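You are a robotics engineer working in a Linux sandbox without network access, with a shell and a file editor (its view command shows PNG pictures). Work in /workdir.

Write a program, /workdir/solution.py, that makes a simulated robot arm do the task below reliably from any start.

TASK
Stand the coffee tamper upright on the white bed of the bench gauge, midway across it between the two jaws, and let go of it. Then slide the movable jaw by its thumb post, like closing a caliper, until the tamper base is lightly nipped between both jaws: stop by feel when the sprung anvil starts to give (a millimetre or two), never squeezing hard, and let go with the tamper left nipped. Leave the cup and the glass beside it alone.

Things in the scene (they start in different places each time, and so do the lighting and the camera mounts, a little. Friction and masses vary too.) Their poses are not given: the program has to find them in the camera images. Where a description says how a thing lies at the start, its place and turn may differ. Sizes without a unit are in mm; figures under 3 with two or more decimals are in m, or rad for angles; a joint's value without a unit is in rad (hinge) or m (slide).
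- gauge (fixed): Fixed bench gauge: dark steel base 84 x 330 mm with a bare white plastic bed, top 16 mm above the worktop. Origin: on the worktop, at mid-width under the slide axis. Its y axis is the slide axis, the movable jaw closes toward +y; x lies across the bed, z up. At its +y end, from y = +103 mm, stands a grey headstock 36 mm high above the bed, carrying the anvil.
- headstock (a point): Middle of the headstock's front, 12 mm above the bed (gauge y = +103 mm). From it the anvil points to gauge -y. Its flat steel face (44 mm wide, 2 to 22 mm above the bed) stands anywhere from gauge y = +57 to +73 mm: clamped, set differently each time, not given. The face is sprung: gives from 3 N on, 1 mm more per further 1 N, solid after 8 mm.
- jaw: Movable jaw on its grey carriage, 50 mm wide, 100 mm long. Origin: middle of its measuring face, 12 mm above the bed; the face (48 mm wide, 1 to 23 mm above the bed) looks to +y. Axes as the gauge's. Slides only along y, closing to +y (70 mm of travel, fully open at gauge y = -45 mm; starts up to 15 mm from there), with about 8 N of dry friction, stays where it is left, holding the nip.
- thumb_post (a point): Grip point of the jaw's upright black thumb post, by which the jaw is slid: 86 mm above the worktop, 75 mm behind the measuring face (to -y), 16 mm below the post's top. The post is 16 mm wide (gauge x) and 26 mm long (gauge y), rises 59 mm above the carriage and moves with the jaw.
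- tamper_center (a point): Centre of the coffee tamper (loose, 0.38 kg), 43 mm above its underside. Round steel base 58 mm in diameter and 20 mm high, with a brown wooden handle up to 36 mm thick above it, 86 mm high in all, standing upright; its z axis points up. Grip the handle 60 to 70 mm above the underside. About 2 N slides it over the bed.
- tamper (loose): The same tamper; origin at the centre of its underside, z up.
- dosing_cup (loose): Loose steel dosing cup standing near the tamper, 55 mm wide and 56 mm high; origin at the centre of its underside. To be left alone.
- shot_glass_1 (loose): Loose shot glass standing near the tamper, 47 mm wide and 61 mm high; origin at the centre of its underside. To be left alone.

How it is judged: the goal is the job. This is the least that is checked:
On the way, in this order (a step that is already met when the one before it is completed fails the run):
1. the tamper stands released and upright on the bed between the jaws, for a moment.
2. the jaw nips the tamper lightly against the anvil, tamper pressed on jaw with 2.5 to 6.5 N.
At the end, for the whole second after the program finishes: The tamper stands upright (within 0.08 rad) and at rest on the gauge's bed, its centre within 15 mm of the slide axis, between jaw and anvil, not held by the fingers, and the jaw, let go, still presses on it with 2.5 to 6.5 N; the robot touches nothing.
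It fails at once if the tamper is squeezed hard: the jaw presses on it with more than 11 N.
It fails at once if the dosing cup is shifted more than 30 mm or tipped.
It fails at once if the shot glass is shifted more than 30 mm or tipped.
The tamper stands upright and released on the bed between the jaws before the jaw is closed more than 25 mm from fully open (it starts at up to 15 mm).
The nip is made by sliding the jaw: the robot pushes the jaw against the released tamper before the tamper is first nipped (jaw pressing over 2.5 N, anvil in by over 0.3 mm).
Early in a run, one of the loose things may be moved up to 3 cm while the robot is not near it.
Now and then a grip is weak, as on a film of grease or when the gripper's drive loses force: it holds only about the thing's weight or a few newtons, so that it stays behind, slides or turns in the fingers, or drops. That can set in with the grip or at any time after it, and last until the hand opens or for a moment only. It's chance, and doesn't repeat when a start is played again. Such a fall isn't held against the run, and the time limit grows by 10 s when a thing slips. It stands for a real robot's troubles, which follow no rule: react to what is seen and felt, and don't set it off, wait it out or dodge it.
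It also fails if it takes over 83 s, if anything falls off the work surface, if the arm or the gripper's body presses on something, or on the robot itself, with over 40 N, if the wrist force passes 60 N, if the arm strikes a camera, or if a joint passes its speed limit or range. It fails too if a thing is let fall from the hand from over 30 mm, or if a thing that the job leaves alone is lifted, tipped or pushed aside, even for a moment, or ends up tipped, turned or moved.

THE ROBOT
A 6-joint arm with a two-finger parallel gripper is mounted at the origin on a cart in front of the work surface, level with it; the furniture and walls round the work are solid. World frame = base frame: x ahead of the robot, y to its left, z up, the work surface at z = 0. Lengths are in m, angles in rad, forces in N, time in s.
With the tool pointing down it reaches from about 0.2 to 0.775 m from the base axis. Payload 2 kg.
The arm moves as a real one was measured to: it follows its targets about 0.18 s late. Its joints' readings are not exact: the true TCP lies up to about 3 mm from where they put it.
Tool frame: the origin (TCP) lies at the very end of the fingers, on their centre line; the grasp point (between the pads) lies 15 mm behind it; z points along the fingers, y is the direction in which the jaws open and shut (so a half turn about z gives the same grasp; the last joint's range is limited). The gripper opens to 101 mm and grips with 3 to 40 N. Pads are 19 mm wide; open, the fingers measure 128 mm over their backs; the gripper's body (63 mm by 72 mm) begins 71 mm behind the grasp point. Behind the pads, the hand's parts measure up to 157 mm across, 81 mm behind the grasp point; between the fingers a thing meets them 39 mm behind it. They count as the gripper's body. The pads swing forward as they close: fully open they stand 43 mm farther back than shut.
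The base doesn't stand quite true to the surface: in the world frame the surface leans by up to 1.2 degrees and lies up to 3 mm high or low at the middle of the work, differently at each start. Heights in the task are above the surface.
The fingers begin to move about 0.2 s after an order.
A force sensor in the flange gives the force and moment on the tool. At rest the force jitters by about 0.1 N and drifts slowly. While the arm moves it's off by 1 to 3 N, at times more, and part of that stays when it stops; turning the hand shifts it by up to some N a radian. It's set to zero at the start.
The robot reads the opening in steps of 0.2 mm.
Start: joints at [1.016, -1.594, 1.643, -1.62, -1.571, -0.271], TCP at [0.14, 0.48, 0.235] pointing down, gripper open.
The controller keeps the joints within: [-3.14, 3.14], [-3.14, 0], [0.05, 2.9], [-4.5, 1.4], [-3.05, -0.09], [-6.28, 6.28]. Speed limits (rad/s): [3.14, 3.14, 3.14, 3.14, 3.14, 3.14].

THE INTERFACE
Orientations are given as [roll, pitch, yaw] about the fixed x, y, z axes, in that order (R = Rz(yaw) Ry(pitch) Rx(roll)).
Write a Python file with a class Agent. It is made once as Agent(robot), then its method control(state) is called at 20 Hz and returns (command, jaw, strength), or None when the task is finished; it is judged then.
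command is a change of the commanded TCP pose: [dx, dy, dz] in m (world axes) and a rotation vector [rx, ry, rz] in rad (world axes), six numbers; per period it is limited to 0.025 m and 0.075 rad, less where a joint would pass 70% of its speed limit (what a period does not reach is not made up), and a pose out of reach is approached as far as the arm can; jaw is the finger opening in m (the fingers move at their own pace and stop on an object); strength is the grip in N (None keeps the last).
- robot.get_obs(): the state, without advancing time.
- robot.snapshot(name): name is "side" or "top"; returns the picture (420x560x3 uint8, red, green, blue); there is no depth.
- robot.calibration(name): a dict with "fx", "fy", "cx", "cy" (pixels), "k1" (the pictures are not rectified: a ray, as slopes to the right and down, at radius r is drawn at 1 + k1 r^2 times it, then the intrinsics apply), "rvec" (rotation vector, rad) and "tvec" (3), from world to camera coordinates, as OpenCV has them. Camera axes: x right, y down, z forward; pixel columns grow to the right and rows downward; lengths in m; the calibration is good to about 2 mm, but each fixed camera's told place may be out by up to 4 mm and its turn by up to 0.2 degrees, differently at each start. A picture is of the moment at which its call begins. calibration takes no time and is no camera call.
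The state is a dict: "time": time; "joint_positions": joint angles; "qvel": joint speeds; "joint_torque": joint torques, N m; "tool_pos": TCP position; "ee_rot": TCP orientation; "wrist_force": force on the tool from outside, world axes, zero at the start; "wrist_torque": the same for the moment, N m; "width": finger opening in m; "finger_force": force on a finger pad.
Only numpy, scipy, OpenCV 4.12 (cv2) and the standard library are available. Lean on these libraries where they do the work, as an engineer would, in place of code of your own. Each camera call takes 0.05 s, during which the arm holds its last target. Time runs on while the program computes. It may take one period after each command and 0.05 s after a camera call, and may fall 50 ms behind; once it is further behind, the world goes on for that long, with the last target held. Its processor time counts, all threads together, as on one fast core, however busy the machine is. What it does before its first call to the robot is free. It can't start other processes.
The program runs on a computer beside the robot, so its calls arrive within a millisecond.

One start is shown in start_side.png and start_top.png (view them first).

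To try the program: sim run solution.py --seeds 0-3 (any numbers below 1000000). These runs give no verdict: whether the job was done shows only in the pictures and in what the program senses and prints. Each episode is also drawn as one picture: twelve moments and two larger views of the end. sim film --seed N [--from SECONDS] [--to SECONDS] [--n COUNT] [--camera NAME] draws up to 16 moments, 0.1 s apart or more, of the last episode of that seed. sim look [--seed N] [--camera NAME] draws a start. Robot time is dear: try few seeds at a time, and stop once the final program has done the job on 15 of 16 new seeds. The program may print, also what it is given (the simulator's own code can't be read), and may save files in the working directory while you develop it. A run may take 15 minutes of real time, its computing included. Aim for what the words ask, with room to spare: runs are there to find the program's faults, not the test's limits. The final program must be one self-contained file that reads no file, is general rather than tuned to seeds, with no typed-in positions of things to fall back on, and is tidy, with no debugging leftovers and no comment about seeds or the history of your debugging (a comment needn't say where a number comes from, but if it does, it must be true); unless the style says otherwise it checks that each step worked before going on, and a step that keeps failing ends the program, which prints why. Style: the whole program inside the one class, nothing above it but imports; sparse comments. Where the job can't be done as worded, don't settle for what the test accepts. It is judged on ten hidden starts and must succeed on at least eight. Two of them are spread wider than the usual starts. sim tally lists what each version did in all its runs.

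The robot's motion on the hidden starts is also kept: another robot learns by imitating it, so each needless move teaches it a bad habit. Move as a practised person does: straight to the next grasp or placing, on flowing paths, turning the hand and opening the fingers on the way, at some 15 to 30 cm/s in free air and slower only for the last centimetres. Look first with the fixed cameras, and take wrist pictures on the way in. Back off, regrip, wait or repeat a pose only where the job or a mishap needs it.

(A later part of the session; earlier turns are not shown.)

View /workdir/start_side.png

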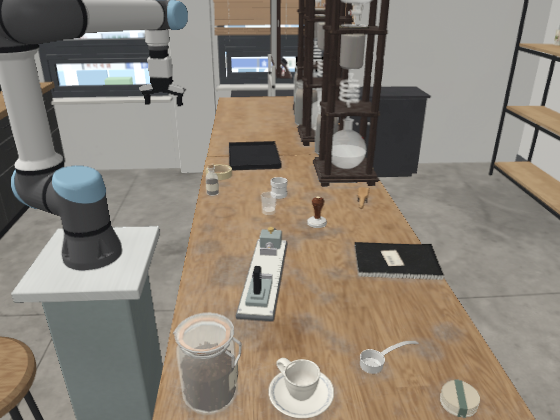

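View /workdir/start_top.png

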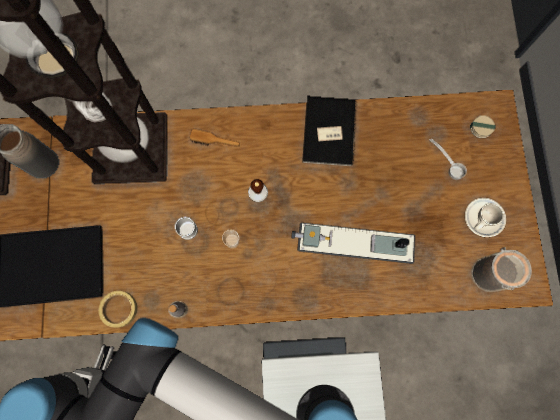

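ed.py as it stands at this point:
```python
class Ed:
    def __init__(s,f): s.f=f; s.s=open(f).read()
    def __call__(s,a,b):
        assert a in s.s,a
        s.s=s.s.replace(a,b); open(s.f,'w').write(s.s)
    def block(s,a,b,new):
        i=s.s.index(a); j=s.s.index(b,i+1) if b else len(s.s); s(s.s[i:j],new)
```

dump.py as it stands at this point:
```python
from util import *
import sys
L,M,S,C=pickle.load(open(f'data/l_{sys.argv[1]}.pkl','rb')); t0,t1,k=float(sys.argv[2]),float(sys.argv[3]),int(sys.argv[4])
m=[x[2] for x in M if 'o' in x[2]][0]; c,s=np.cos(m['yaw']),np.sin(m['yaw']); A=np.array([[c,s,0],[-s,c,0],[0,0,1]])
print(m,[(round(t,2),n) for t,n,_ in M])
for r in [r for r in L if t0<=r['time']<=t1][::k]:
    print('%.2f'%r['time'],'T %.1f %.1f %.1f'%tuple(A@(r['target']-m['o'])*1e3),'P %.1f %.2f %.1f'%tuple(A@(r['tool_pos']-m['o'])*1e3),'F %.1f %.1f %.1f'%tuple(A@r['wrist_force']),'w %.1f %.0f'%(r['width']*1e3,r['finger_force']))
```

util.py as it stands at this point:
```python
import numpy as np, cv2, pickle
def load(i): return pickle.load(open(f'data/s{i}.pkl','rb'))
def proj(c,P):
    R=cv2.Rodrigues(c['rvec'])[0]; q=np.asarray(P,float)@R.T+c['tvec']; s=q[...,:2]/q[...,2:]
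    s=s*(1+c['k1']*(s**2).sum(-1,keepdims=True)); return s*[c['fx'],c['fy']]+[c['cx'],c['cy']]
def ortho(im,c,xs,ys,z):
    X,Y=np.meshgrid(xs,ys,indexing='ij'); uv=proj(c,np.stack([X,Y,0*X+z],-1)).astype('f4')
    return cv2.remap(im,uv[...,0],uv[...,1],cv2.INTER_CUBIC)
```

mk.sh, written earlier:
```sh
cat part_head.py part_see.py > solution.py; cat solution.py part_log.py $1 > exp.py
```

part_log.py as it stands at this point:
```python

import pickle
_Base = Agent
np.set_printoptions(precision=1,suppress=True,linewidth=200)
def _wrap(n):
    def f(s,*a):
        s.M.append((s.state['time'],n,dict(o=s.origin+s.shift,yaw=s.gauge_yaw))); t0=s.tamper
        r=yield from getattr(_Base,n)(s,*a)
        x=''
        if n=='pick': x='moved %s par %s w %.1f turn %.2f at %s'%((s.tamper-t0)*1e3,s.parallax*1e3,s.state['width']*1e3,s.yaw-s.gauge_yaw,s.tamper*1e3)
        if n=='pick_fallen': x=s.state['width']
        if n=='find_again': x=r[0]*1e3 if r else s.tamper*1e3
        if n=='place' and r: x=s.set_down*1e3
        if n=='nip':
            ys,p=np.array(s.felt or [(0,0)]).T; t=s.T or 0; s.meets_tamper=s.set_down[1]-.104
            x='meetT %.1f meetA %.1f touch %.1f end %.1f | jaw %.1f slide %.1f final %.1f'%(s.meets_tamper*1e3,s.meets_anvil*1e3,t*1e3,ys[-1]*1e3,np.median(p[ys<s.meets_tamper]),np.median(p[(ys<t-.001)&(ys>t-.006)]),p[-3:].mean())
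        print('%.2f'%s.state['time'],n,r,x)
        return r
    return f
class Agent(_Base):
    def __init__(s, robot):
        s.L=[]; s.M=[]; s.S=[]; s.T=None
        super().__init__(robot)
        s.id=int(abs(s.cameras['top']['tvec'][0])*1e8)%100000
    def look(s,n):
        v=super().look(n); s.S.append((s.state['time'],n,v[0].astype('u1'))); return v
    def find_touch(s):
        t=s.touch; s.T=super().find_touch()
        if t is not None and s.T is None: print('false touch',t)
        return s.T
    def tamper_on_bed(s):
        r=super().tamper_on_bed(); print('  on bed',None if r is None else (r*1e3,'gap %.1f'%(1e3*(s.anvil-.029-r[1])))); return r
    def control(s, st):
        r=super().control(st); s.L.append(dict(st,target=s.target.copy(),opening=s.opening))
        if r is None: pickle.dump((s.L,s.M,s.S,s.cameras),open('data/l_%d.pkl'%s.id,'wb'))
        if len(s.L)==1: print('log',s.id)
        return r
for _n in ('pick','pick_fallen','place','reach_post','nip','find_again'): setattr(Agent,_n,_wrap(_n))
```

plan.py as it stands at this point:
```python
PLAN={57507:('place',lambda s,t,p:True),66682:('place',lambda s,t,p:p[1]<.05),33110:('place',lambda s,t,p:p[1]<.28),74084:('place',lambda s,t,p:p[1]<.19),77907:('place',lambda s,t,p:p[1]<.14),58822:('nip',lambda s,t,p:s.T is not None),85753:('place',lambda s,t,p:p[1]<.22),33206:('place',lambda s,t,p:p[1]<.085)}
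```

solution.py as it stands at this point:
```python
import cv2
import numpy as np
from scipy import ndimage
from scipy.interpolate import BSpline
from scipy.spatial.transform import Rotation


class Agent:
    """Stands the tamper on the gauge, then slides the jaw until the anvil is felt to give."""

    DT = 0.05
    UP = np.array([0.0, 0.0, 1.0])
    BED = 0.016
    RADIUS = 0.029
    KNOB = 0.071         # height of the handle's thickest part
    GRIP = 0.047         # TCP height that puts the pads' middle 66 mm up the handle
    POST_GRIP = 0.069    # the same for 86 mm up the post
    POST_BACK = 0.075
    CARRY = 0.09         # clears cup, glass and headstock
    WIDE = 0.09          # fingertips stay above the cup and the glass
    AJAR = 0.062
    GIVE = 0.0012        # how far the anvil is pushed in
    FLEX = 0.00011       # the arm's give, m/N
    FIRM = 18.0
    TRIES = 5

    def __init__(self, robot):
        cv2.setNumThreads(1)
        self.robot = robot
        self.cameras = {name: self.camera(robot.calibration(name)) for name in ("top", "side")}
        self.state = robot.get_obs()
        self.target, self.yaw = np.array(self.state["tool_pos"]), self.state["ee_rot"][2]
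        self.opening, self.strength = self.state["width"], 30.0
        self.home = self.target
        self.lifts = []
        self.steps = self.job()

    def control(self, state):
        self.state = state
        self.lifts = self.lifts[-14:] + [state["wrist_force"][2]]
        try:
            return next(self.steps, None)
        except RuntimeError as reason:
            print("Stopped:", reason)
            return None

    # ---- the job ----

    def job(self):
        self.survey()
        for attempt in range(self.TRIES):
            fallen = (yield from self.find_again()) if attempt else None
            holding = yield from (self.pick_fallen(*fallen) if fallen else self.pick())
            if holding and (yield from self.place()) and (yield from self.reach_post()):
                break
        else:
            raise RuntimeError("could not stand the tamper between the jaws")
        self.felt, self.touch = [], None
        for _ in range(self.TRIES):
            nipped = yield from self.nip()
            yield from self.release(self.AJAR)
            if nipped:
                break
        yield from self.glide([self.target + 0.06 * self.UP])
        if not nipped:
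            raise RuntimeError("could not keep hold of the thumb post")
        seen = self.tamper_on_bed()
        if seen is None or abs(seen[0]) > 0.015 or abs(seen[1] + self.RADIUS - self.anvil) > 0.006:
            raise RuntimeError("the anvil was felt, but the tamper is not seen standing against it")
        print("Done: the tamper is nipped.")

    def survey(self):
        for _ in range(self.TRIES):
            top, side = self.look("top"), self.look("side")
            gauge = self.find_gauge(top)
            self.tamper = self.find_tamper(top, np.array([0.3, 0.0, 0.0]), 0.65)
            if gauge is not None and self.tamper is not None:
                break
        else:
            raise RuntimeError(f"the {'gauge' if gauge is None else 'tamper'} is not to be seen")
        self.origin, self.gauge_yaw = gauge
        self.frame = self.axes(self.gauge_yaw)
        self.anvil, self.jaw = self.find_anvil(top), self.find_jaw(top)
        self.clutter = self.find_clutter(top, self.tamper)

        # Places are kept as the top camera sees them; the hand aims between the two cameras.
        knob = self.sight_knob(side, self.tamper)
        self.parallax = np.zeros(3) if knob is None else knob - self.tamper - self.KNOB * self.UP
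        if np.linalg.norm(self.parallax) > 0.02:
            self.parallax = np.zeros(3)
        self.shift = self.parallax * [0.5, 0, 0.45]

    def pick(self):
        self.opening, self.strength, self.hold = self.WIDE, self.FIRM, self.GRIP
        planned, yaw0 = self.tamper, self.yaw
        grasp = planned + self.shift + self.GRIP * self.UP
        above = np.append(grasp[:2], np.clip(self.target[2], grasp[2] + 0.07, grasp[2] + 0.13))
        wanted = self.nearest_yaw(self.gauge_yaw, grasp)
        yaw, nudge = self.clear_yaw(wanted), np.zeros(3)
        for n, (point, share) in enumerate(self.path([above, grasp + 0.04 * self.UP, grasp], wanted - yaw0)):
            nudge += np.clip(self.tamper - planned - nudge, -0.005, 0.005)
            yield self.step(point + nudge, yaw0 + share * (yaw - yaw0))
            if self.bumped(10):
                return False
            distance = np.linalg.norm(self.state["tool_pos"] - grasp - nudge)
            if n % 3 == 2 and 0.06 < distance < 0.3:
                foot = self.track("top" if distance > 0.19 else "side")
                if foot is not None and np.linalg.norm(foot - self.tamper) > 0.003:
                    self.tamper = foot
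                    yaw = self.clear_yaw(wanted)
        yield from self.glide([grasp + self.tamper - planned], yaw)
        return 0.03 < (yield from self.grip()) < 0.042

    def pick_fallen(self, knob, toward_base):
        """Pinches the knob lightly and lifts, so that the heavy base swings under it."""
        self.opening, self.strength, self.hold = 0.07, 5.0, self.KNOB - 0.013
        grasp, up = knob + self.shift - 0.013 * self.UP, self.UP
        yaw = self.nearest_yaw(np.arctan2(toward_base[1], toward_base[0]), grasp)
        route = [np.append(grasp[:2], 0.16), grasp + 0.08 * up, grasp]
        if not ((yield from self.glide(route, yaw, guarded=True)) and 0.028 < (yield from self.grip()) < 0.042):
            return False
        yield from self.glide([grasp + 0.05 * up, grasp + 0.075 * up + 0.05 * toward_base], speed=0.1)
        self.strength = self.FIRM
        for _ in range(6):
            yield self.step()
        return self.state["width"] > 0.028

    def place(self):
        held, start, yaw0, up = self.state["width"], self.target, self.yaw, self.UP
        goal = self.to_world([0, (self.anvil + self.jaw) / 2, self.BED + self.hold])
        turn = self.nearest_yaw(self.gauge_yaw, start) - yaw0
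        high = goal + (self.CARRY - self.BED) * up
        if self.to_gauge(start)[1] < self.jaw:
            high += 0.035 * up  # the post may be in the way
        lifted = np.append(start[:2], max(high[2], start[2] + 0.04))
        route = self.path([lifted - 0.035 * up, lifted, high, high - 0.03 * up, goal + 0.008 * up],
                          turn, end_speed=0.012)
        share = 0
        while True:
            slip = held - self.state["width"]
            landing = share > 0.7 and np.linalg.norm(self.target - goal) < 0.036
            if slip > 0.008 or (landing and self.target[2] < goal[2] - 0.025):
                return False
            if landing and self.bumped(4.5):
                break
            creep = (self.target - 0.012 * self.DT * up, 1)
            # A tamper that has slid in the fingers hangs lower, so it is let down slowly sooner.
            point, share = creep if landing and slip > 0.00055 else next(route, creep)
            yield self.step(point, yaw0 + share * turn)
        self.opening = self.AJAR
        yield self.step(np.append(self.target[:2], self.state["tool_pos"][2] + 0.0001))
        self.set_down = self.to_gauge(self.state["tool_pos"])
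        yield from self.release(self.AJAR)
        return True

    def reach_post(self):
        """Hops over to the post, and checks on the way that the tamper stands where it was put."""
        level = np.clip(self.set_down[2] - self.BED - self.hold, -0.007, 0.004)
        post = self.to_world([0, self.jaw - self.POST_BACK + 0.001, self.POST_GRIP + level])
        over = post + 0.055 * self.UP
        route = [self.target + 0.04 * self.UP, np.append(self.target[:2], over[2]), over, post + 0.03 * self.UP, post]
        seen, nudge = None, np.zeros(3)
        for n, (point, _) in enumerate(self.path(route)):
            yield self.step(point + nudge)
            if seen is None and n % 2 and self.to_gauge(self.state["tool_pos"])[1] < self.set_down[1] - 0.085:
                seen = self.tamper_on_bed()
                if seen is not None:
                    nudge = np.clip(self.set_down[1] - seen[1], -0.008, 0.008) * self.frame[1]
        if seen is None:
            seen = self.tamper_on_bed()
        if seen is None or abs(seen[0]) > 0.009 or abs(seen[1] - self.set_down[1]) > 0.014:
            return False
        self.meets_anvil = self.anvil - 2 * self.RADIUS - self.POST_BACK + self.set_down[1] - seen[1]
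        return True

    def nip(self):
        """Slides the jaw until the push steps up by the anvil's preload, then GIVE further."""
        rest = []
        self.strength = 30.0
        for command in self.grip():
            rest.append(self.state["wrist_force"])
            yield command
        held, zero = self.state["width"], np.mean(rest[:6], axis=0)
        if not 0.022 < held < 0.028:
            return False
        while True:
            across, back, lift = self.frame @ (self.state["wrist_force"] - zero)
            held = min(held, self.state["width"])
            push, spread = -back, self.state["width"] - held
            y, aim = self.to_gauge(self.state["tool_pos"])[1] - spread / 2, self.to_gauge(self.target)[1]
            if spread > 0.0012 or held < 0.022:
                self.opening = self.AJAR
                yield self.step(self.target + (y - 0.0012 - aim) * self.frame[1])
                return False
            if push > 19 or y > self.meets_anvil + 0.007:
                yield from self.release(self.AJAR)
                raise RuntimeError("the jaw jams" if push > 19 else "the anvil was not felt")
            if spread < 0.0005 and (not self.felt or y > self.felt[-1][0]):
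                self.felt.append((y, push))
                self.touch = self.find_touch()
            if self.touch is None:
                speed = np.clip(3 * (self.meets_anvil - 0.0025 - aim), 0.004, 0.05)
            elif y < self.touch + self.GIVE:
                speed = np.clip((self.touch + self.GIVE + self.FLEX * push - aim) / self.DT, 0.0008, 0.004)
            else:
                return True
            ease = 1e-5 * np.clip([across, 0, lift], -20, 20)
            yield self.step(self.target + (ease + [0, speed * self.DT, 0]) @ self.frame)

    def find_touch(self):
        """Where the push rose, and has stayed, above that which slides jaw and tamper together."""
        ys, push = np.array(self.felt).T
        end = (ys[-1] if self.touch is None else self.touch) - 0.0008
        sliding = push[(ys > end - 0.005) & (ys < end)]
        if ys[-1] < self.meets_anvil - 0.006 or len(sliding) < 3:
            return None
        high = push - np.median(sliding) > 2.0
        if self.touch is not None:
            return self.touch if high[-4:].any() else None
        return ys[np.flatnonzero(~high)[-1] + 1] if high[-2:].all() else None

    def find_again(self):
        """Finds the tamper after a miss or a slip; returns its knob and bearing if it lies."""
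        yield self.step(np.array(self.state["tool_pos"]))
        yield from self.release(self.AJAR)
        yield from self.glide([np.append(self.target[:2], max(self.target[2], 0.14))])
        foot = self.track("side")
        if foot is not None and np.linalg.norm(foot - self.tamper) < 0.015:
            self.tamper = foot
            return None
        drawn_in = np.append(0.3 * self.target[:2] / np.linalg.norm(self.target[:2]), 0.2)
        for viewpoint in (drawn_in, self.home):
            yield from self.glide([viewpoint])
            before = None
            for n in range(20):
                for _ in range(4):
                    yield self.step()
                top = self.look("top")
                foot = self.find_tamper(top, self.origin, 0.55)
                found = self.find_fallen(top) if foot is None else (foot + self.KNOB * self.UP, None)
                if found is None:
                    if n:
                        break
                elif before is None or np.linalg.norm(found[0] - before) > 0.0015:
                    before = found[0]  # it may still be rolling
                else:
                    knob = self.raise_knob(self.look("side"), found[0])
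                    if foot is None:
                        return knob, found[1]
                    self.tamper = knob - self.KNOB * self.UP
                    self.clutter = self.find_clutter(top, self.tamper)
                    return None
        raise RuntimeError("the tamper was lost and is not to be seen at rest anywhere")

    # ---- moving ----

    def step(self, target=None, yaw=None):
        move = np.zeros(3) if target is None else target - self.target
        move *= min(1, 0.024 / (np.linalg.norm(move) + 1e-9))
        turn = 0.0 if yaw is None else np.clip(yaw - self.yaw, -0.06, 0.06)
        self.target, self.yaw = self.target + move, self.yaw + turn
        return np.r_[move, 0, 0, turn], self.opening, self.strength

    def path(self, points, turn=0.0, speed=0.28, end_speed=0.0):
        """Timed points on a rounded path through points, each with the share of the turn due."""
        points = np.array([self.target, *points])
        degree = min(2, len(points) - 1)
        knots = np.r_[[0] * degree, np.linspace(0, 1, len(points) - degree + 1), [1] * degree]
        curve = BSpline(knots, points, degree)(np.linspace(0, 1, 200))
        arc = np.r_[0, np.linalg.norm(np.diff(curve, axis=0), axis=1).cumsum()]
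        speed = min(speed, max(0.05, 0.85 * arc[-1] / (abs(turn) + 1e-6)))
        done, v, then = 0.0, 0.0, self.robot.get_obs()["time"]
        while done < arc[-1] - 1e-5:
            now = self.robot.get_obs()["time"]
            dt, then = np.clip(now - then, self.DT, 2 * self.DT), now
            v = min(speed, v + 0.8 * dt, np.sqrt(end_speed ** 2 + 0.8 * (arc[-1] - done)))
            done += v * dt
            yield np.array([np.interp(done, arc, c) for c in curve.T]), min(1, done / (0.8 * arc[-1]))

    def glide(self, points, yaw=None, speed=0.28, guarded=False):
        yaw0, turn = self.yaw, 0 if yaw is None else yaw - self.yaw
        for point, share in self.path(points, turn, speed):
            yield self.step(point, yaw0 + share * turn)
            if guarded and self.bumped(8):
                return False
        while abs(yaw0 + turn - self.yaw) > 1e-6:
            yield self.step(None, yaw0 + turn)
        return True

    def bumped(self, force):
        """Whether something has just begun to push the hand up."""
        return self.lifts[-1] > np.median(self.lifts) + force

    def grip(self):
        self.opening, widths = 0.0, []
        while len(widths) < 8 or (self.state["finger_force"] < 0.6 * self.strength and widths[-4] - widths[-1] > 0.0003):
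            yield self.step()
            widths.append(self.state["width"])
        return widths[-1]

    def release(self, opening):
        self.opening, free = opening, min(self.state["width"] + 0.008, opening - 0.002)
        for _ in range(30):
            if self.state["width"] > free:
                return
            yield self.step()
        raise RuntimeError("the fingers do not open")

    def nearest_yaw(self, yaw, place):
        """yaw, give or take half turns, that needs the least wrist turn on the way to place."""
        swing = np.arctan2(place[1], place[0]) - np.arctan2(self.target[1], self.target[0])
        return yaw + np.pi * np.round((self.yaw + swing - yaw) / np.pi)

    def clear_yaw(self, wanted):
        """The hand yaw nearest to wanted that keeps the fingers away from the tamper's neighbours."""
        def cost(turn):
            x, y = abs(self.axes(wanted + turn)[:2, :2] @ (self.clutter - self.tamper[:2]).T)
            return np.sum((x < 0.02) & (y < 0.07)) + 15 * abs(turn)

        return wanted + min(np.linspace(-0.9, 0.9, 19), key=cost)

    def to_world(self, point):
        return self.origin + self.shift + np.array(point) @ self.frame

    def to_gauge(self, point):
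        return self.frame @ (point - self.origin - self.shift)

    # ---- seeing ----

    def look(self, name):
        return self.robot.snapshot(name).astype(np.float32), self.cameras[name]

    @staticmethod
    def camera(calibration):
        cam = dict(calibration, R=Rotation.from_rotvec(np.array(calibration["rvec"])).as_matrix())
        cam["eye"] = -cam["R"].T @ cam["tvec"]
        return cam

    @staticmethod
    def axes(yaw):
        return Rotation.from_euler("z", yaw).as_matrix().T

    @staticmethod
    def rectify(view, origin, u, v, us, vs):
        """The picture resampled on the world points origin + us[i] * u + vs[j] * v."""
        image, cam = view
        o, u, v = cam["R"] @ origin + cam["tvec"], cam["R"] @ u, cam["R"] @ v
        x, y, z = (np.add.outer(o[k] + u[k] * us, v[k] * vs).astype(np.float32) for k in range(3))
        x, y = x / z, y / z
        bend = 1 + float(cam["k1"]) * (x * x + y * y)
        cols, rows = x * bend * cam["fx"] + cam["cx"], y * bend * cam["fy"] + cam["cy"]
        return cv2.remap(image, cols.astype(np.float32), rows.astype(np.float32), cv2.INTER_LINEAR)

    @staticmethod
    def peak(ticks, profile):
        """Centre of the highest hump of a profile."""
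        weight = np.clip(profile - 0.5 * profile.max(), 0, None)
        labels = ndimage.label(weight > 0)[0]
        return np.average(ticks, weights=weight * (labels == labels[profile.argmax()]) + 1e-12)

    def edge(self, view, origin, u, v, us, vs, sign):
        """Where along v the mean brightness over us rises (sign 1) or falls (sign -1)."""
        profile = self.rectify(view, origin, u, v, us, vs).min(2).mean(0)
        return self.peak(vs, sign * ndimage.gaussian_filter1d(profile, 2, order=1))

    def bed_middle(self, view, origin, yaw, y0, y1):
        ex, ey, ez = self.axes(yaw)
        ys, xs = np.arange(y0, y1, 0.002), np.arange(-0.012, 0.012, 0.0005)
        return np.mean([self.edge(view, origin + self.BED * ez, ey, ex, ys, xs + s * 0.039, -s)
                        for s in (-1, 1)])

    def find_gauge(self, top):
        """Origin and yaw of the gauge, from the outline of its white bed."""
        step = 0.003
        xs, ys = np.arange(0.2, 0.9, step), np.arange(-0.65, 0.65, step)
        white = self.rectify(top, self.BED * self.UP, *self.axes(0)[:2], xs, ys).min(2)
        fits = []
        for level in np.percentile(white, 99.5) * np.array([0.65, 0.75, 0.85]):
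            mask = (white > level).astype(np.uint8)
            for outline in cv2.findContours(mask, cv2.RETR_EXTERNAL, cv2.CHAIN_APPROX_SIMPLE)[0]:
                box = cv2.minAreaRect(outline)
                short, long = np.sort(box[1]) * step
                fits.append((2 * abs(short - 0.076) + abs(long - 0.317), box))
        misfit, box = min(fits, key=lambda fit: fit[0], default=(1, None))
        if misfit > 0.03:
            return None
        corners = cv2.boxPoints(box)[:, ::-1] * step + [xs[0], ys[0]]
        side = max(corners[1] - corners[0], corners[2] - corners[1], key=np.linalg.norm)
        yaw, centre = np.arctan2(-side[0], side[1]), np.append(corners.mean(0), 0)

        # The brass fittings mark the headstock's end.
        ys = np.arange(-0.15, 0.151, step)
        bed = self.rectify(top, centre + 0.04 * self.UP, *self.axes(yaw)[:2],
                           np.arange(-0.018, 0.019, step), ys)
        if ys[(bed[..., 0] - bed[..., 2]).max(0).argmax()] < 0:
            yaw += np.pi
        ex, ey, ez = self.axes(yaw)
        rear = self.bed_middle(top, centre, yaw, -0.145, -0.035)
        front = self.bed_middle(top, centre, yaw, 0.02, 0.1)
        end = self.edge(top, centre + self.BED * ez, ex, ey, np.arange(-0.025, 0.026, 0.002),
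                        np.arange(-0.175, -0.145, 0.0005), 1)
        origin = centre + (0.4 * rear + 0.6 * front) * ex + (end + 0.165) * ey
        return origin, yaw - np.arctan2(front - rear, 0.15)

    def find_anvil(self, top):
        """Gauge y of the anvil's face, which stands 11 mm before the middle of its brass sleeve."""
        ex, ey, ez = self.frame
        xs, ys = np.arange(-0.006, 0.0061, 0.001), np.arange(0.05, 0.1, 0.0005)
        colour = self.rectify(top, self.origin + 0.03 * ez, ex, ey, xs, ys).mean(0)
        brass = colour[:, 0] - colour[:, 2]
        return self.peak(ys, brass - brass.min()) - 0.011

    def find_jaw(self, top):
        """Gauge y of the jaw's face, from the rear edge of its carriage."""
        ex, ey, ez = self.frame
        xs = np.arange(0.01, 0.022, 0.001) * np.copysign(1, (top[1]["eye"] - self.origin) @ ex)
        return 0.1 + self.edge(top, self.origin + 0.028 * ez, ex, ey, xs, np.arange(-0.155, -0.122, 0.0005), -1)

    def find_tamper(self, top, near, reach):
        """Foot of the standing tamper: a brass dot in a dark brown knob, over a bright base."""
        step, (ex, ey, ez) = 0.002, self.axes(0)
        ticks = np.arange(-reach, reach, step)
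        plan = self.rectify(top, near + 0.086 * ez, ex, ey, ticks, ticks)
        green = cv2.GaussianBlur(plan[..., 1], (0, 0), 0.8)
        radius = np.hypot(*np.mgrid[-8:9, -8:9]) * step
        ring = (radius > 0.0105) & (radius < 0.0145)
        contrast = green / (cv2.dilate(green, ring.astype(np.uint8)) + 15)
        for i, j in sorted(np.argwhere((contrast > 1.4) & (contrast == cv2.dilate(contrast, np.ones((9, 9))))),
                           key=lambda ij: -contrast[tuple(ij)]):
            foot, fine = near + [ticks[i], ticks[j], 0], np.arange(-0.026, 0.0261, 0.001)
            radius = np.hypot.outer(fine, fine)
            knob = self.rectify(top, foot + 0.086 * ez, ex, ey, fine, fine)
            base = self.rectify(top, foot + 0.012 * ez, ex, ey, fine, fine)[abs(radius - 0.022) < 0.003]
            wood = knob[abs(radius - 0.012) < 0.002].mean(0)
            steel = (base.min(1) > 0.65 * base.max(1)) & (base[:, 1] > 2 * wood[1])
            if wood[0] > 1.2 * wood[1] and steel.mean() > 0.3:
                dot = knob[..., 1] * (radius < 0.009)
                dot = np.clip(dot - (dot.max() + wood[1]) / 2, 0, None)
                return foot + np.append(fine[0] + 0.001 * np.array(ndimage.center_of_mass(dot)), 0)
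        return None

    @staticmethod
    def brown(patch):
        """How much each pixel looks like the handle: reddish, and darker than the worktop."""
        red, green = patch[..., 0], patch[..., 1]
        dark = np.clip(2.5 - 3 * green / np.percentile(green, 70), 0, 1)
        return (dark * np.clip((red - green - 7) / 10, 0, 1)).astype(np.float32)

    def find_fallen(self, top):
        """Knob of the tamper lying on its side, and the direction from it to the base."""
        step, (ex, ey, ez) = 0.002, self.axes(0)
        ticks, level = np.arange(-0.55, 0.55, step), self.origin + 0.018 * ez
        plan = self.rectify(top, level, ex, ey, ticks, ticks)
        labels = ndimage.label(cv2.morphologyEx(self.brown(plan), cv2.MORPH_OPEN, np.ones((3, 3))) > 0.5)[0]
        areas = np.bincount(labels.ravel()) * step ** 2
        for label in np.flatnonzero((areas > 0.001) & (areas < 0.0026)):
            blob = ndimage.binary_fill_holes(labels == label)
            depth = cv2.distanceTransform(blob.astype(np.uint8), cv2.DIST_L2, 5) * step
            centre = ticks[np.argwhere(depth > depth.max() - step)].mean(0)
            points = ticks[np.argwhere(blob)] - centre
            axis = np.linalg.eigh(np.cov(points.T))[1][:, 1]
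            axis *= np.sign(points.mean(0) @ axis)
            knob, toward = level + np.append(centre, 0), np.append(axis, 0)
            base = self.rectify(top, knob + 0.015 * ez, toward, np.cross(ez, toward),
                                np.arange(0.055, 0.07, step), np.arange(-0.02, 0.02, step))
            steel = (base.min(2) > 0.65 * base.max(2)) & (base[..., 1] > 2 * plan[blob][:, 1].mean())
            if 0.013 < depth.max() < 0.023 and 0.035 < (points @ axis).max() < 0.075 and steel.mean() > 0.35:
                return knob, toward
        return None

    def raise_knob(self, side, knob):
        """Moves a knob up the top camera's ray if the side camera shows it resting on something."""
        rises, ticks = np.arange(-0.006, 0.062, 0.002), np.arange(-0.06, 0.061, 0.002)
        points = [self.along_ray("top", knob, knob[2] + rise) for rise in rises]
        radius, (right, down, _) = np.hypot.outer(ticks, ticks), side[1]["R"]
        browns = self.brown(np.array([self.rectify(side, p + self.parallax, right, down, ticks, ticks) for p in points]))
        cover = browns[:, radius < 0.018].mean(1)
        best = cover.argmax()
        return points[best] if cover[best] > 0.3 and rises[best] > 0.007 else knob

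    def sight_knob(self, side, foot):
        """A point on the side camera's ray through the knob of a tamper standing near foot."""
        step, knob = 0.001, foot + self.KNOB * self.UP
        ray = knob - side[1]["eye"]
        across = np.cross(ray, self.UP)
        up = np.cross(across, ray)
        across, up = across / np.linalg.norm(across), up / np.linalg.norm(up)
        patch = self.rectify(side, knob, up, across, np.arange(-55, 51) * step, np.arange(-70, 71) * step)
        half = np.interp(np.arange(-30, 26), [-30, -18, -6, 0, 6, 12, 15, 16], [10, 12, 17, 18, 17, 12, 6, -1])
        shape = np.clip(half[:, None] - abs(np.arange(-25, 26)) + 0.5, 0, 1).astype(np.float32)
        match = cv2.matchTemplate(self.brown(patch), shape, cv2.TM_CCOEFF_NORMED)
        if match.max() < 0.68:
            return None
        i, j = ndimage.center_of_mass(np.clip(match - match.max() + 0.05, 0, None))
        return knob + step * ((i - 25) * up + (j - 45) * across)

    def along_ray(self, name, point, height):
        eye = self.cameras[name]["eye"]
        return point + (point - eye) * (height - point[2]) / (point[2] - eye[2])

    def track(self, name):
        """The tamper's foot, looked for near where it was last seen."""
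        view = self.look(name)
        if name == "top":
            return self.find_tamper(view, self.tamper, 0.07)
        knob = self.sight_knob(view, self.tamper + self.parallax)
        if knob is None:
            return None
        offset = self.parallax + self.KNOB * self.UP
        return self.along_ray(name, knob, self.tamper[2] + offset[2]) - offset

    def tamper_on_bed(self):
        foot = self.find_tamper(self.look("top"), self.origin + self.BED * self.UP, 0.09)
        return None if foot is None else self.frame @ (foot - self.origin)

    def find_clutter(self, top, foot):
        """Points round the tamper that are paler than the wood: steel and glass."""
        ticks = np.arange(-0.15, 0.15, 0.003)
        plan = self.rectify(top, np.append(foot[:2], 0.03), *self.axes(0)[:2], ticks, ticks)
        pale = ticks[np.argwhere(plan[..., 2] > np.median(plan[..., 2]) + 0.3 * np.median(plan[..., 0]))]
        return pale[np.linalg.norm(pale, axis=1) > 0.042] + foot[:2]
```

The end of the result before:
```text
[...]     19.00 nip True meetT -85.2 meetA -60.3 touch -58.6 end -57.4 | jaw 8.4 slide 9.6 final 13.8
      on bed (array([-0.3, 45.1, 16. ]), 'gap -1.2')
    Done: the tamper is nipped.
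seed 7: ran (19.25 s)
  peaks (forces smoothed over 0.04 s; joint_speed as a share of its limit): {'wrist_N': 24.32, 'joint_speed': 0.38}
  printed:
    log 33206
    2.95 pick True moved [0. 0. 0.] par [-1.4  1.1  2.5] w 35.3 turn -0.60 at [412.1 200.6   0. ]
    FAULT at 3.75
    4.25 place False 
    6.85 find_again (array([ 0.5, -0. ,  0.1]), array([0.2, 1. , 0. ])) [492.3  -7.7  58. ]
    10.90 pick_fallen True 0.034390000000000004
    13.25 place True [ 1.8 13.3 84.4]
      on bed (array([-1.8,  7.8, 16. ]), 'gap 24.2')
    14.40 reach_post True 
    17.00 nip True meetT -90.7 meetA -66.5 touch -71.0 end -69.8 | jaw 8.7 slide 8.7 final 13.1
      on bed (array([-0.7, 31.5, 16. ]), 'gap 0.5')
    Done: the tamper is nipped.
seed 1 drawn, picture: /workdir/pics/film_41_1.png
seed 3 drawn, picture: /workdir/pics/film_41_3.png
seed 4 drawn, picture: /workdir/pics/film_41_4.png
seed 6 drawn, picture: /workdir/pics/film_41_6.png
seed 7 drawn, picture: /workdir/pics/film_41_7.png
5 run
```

```bash
cd /workdir; python3 - <<'E'
from ed import Ed
r=Ed('part_head.py')
r.block("        for attempt in range(self.TRIES):","        else:\n            raise RuntimeError(\"could not stand",'''        located = True
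        for attempt in range(self.TRIES):
            fallen = None if located else (yield from self.find_again())
            holding = yield from (self.pick_fallen(*fallen) if fallen else self.pick(watch=attempt == 0))
            seen = (yield from self.reach_post()) if holding and (yield from self.place()) else None
            located = seen is not None
            if located:
                if self.well_placed(seen):
                    break
                self.tamper = self.origin + seen @ self.frame
''')
r("        self.felt, self.touch = [], None\n","""        self.meets_tamper = self.set_down[1] - self.RADIUS - self.POST_BACK
        self.meets_anvil = self.meets_tamper + self.anvil - self.RADIUS - seen[1]
        self.felt, self.touch = [], None
""")
r("def pick(self):",'def pick(self, watch):\n        """Grips the standing tamper, following it with the cameras on the way in if watch is set."""')
r("if n % 3 == 2 and","if watch and n % 3 == 2 and")
r.block("    def reach_post(","    def nip(",'''    def reach_post(self):
        """Hops over to the post; returns where the tamper is seen, at once if it stands badly."""
        up, level = self.UP, np.clip(self.set_down[2] - self.BED - self.hold, -0.007, 0.004)
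        post = self.to_world([0, self.jaw - self.POST_BACK + 0.001, self.POST_GRIP + level])
        over = np.append(post[:2], max(post[2], self.target[2]) + 0.055)
        route = [self.target + 0.04 * up, np.append(self.target[:2], over[2]), over, post + 0.03 * up, post]
        seen, nudge = None, np.zeros(3)
        for n, (point, _) in enumerate(self.path(route)):
            yield self.step(point + nudge)
            clear = self.to_gauge(self.state["tool_pos"])[1] < self.set_down[1] - 0.085
            if seen is None and clear and n % 2:
                seen = self.tamper_on_bed()
                if seen is not None:
                    if not self.well_placed(seen):
                        break
                    # The fingers centred the tamper, so this is the camera's error along the slide.
                    nudge = (self.set_down[1] - seen[1]) * self.frame[1]
        return self.tamper_on_bed() if seen is None else seen

    def well_placed(self, seen):
        return self.hold == self.GRIP and abs(seen[0]) < 0.008 and abs(seen[1] - self.set_down[1]) < 0.013

''')
r("""        if ys[-1] < self.meets_anvil - 0.006 or""","""        earliest = np.clip(self.meets_tamper + 0.005, self.meets_anvil - 0.008, self.meets_anvil - 0.003)
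        if ys[-1] < earliest or""")
r("        return wanted + min(np.linspace","        if self.tamper[2] > 0.005:\n            return wanted\n        return wanted + min(np.linspace")
r("        if foot is not None and np.linalg.norm(foot - self.tamper) < 0.015:\n            self.tamper = foot\n","        if foot is not None and foot[2] < 0.005 and np.linalg.norm(foot - self.tamper) < 0.015:\n            self.tamper = foot\n")
r=Ed('part_log.py'); r("def f(s,*a):","def f(s,*a,**k):"); r("(s,*a)\n","(s,*a,**k)\n"); r("n,r,x)","n,r if isinstance(r,(bool,np.bool_)) else '',x)")
r=Ed('part_fault.py'); r("s.k<4","s.k<(9 if s.id==57507 else 4)")
E
sed -i "s/58822:('nip',lambda s,t,p:s.T is not None)/58822:('place',lambda s,t,p:t>.4)/" plan.py
sh mk.sh "part_fault.py plan.py"; sim run exp.py --seeds 0,1,4,5,7 | grep -v drawn
```

```text
seed 0: ran (19.8 s)
  peaks (forces smoothed over 0.04 s; joint_speed as a share of its limit): {'wrist_N': 13.0, 'joint_speed': 0.24}
  printed:
    log 57507
    3.20 pick True moved [0. 0. 0.] par [-5.4  1.7  2.7] w 35.3 turn 0.00 at [579.9 333.    0. ]
    FAULT at 3.2
    3.95 place False 
    6.75 find_again  [581.4 317.    0. ]
    9.55 pick True moved [0. 0. 0.] par [-5.4  1.7  2.7] w 35.3 turn 0.00 at [581.4 317.    0. ]
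    12.75 place True [ 0.1 19.4 60.1]
      on bed (array([-1. , 18.3, 16. ]), 'gap 23.9')
    13.95 reach_post  
    17.55 nip True meetT -84.6 meetA -60.8 touch -62.4 end -61.2 | jaw 9.0 slide 9.0 final 14.0
      on bed (array([ 1.6, 41.8, 16. ]), 'gap 0.4')
    Done: the tamper is nipped.
seed 1: ran (25.75 s)
  peaks (forces smoothed over 0.04 s; joint_speed as a share of its limit): {'wrist_N': 13.2, 'joint_speed': 0.26}
  printed:
    log 66682
    3.60 pick True moved [ 23. -11.   0.] par [ 6.4 -4.1 -6.4] w 35.3 turn 0.00 at [655.4 169.1   0. ]
    FAULT at 4.5
    5.00 place False 
    7.75 find_again  [396.2 -25.1  18. ]
    11.05 pick_fallen True 0.03382
    13.25 place True [ 0.2 10.6 75.3]
      on bed (array([-12.8,  10.9,  16. ]), 'gap 21.5')
    14.15 reach_post  
    15.95 pick True moved [0. 0. 0.] par [ 6.4 -4.1 -6.4] w 35.0 turn 0.00 at [511.8  45.4  16. ]
    18.00 place True [ 0.1 10.7 63.1]
      on bed (array([ 0.2, 13.9, 16. ]), 'gap 18.4')
    19.20 reach_post  
    23.50 nip True meetT -93.3 meetA -74.9 touch -74.2 end -72.9 | jaw 7.8 slide 9.0 final 12.3
      on bed (array([-0.5, 33.1, 16. ]), 'gap -0.7')
    Done: the tamper is nipped.
seed 4: ran (25.95 s)
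  peaks (forces smoothed over 0.04 s; joint_speed as a share of its limit): {'wrist_N': 13.59, 'joint_speed': 0.33}
  printed:
    log 77907
    2.95 pick True moved [0. 0. 0.] par [ 0.5 -0.9 -1.9] w 35.3 turn 0.00 at [453.1 322.    0. ]
    FAULT at 4.0
    4.50 place False 
    7.05 find_again  [400.3 124.7  18. ]
    10.80 pick_fallen True 0.034390000000000004
    13.35 place True [ 0.2 12.9 77.6]
      on bed (array([-11.8,  11.7,  16. ]), 'gap 25.9')
    14.25 reach_post  
    16.05 pick True moved [0. 0. 0.] par [ 0.5 -0.9 -1.9] w 35.3 turn 0.00 at [524.9  64.8  16. ]
    18.10 place True [ 0.2 13.  63.1]
      on bed (array([-0.1, 14.1, 16. ]), 'gap 23.5')
    19.35 reach_post  
    23.70 nip True meetT -91.0 meetA -67.5 touch -66.1 end -64.9 | jaw 8.5 slide 9.4 final 14.1
      on bed (array([-0.1, 39. , 16. ]), 'gap -1.5')
    Done: the tamper is nipped.
seed 5: ran (30.6 s)
  peaks (forces smoothed over 0.04 s; joint_speed as a share of its limit): {'wrist_N': 18.94, 'joint_speed': 0.24}
  printed:
    log 58822
    2.85 pick True moved [0. 0. 0.] par [-2.8  1.3  3. ] w 35.1 turn -0.00 at [471.9 324.7   0. ]
    FAULT at 3.3
    3.80 place False 
    6.25 find_again  [620.3 262.4  18. ]
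    8.40 pick_fallen False 0.07923000000000001
    11.50 find_again  [620.3 262.4  18. ]
    15.65 pick_fallen True 0.0342
    18.15 place True [ 0.4  8.1 76.6]
      on bed (array([ 9. ,  4.9, 16. ]), 'gap 22.9')
    19.05 reach_post  
    20.80 pick True moved [0. 0. 0.] par [-2.8  1.3  3. ] w 34.8 turn 0.00 at [628.2  50.8  16. ]
    22.65 place True [ 0.1  8.4 65.6]
      on bed (array([-0.3,  8.5, 16. ]), 'gap 19.2')
    23.85 reach_post  
    28.35 nip True meetT -95.6 meetA -76.4 touch -74.8 end -73.6 | jaw 8.4 slide 9.0 final 13.1
      on bed (array([ 1.4, 27.9, 16. ]), 'gap -0.1')
    Done: the tamper is nipped.
seed 7: ran (24.95 s)
  peaks (forces smoothed over 0.04 s; joint_speed as a share of its limit): {'wrist_N': 24.32, 'joint_speed': 0.38}
  printed:
    log 33206
    2.95 pick True moved [0. 0. 0.] par [-1.4  1.1  2.5] w 35.3 turn -0.60 at [412.1 200.6   0. ]
    FAULT at 3.75
    4.25 place False 
    6.85 find_again  [492.3  -7.7  58. ]
    10.90 pick_fallen True 0.034390000000000004
    13.25 place True [ 1.8 13.3 84.4]
      on bed (array([-1.8,  7.8, 16. ]), 'gap 24.2')
    14.15 reach_post  
    15.90 pick True moved [0. 0. 0.] par [-1.4  1.1  2.5] w 35.1 turn -3.14 at [500.4  72.   16. ]
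    17.95 place True [ 0.2 13.7 63.3]
      on bed (array([ 0.1, 12.5, 16. ]), 'gap 19.4')
    19.15 reach_post  
    22.70 nip True meetT -90.3 meetA -70.9 touch -71.1 end -69.8 | jaw 8.4 slide 9.3 final 12.9
      on bed (array([ 1.7, 31.7, 16. ]), 'gap 0.3')
    Done: the tamper is nipped.
5 run
```

```bash
cd /workdir; python3 dump.py 58822 7.2 9 2; python3 - <<'E'
from util import *
L,M,S,C=pickle.load(open('data/l_58822.pkl','rb')); T=[(t,im) for t,n,im in S if n=='top']
pick=[T[0][1]]+[[im for t,im in T if t<=x][-1] for x in (6.3,11.6,40)]
u=proj(C['top'],[.58,.29,.02]).astype(int)
cv2.imwrite('pics/o.png',np.hstack([cv2.resize(im[u[1]-48:u[1]+48,u[0]-48:u[0]+48],None,fx=4,fy=4,interpolation=cv2.INTER_CUBIC) for im in pick])[...,::-1])
E
cat > part_probe.py <<'E'

_L = Agent
class Agent(_L):
    def nip(s):
        r=yield from super().nip()
        yield from s.release(.062)
        for _ in range(50): yield s.step()
        z=s.state['wrist_force']; s.opening=.0335
        for _ in range(12): yield s.step()
        print('probe: finger offset',(s.state['width']-.0255)/2*1e3)
        while True:
            yield s.step(s.target+.0001*s.frame[1]); p=-(s.frame@(s.state['wrist_force']-z))[1]
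            d=(s.to_gauge(s.state['tool_pos'])[1]-(s.state['width']-.0255)/2-s.touch)*1e3
            if d>0: print('%.2f:%.1f'%(d,p),end=' ')
            if d>2 or p>16: break
        print(); return r
E
sh mk.sh part_probe.py; sim run exp.py --seeds 12 | grep -v drawn
```

View /workdir/pics/o.png

```text
{'o': array([0.61715485, 0.04737693, 0.00134993]), 'yaw': np.float64(-0.15615705902181815)} [(0.0, 'pick'), (2.85, 'place'), (3.8, 'find_again'), (6.25, 'pick_fallen'), (8.4, 'find_again'), (11.5, 'pick_fallen'), (15.65, 'place'), (18.15, 'reach_post'), (19.05, 'pick'), (20.8, 'place'), (22.65, 'reach_post'), (23.85, 'nip')]
7.20 T -170.0 124.5 172.1 P -221.6 90.85 182.1 F 3.6 -1.1 0.5 w 69.9 0
7.30 T -146.7 139.4 167.6 P -198.2 105.81 178.2 F 4.5 -1.7 0.3 w 69.9 0
7.40 T -123.4 154.2 162.6 P -174.8 120.76 174.0 F 5.3 -3.2 0.5 w 69.9 0
7.50 T -100.3 168.9 157.0 P -151.5 135.69 169.5 F 6.6 -1.2 0.2 w 69.9 0
7.60 T -77.4 183.5 150.4 P -128.2 150.57 164.5 F 4.8 -1.5 -0.2 w 69.9 0
7.70 T -54.8 197.9 142.0 P -105.1 165.38 158.9 F 5.3 -2.2 -0.4 w 69.9 0
7.80 T -34.3 211.0 128.6 P -82.1 180.07 152.3 F 5.3 -1.6 1.0 w 69.9 0
7.90 T -31.7 212.7 101.5 P -59.7 194.35 143.6 F 6.2 -0.9 1.1 w 69.9 0
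8.00 T -31.7 212.7 74.7 P -42.6 205.25 128.2 F 6.9 -0.2 0.0 w 69.9 0
8.10 T -31.7 212.7 52.1 P -35.2 210.15 105.0 F 5.3 -0.7 -0.0 w 69.9 0
8.20 T -31.7 212.7 33.8 P -32.6 211.92 80.5 F 4.9 -1.3 -0.8 w 69.9 0
8.30 T -31.7 212.7 19.7 P -31.8 212.48 58.1 F 5.6 -0.5 0.5 w 69.9 0
8.40 T -30.7 213.2 38.2 P -30.6 213.22 40.9 F 2.7 -1.3 16.5 w 79.2 8
8.50 T -30.7 213.2 44.2 P -32.1 212.51 27.7 F 5.0 -1.3 -3.6 w 70.5 0
8.60 T -30.7 213.2 58.2 P -31.3 212.87 33.7 F 5.0 -0.7 0.6 w 69.9 0
8.70 T -30.7 213.2 80.1 P -30.9 213.07 43.4 F 6.4 -1.8 -0.8 w 65.0 0
8.80 T -30.7 213.2 100.7 P -30.8 213.12 57.4 F 5.6 -0.6 -0.5 w 61.9 0
8.90 T -30.7 213.2 117.1 P -30.5 213.24 76.3 F 5.5 -1.3 -0.3 w 61.9 0
9.00 T -30.7 213.2 129.1 P -30.3 213.31 95.6 F 4.5 -1.6 0.2 w 61.9 0
seed 12: ran (20.5 s)
  peaks (forces smoothed over 0.04 s; joint_speed as a share of its limit): {'wrist_N': 15.05, 'joint_speed': 0.19}
  printed:
    log 89091
    3.45 pick True moved [-13.2   8.6   0. ] par [-3.2  0.4 -0.2] w 35.0 turn 0.00 at [592.8 227.6   0. ]
    6.45 place True [ 0.3 10.7 65.2]
      on bed (array([-0.9, 11.6, 16. ]), 'gap 22.8')
    7.70 reach_post  
    12.25 nip True meetT -93.3 meetA -70.5 touch -68.9 end -67.7 | jaw 8.1 slide 9.4 final 13.4
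    probe: finger offset 3.970000000000003
    0.03:0.4 0.13:0.4 0.24:0.5 0.33:0.5 0.44:0.4 0.53:0.2 0.64:0.5 0.73:0.7 0.77:1.3 0.80:1.9 0.81:2.4 0.85:2.8 0.78:3.6 0.80:4.1 0.83:4.7 0.84:5.4 0.87:6.1 0.89:6.5 0.92:7.4 0.94:7.9 0.95:8.3 0.99:9.0 1.01:9.5 1.03:10.2 1.04:10.9 1.07:11.6 1.10:12.0 1.12:12.8 1.14:13.2 1.16:14.0 1.19:14.3 1.28:14.0 1.37:14.3 1.46:14.4 1.54:14.2 1.64:14.6 1.72:14.5 1.82:14.4 1.90:14.8 1.99:14.6 2.08:14.7 
      on bed (array([ 1.4, 36.6, 16. ]), 'gap -2.2')
    Done: the tamper is nipped.
1 run
```

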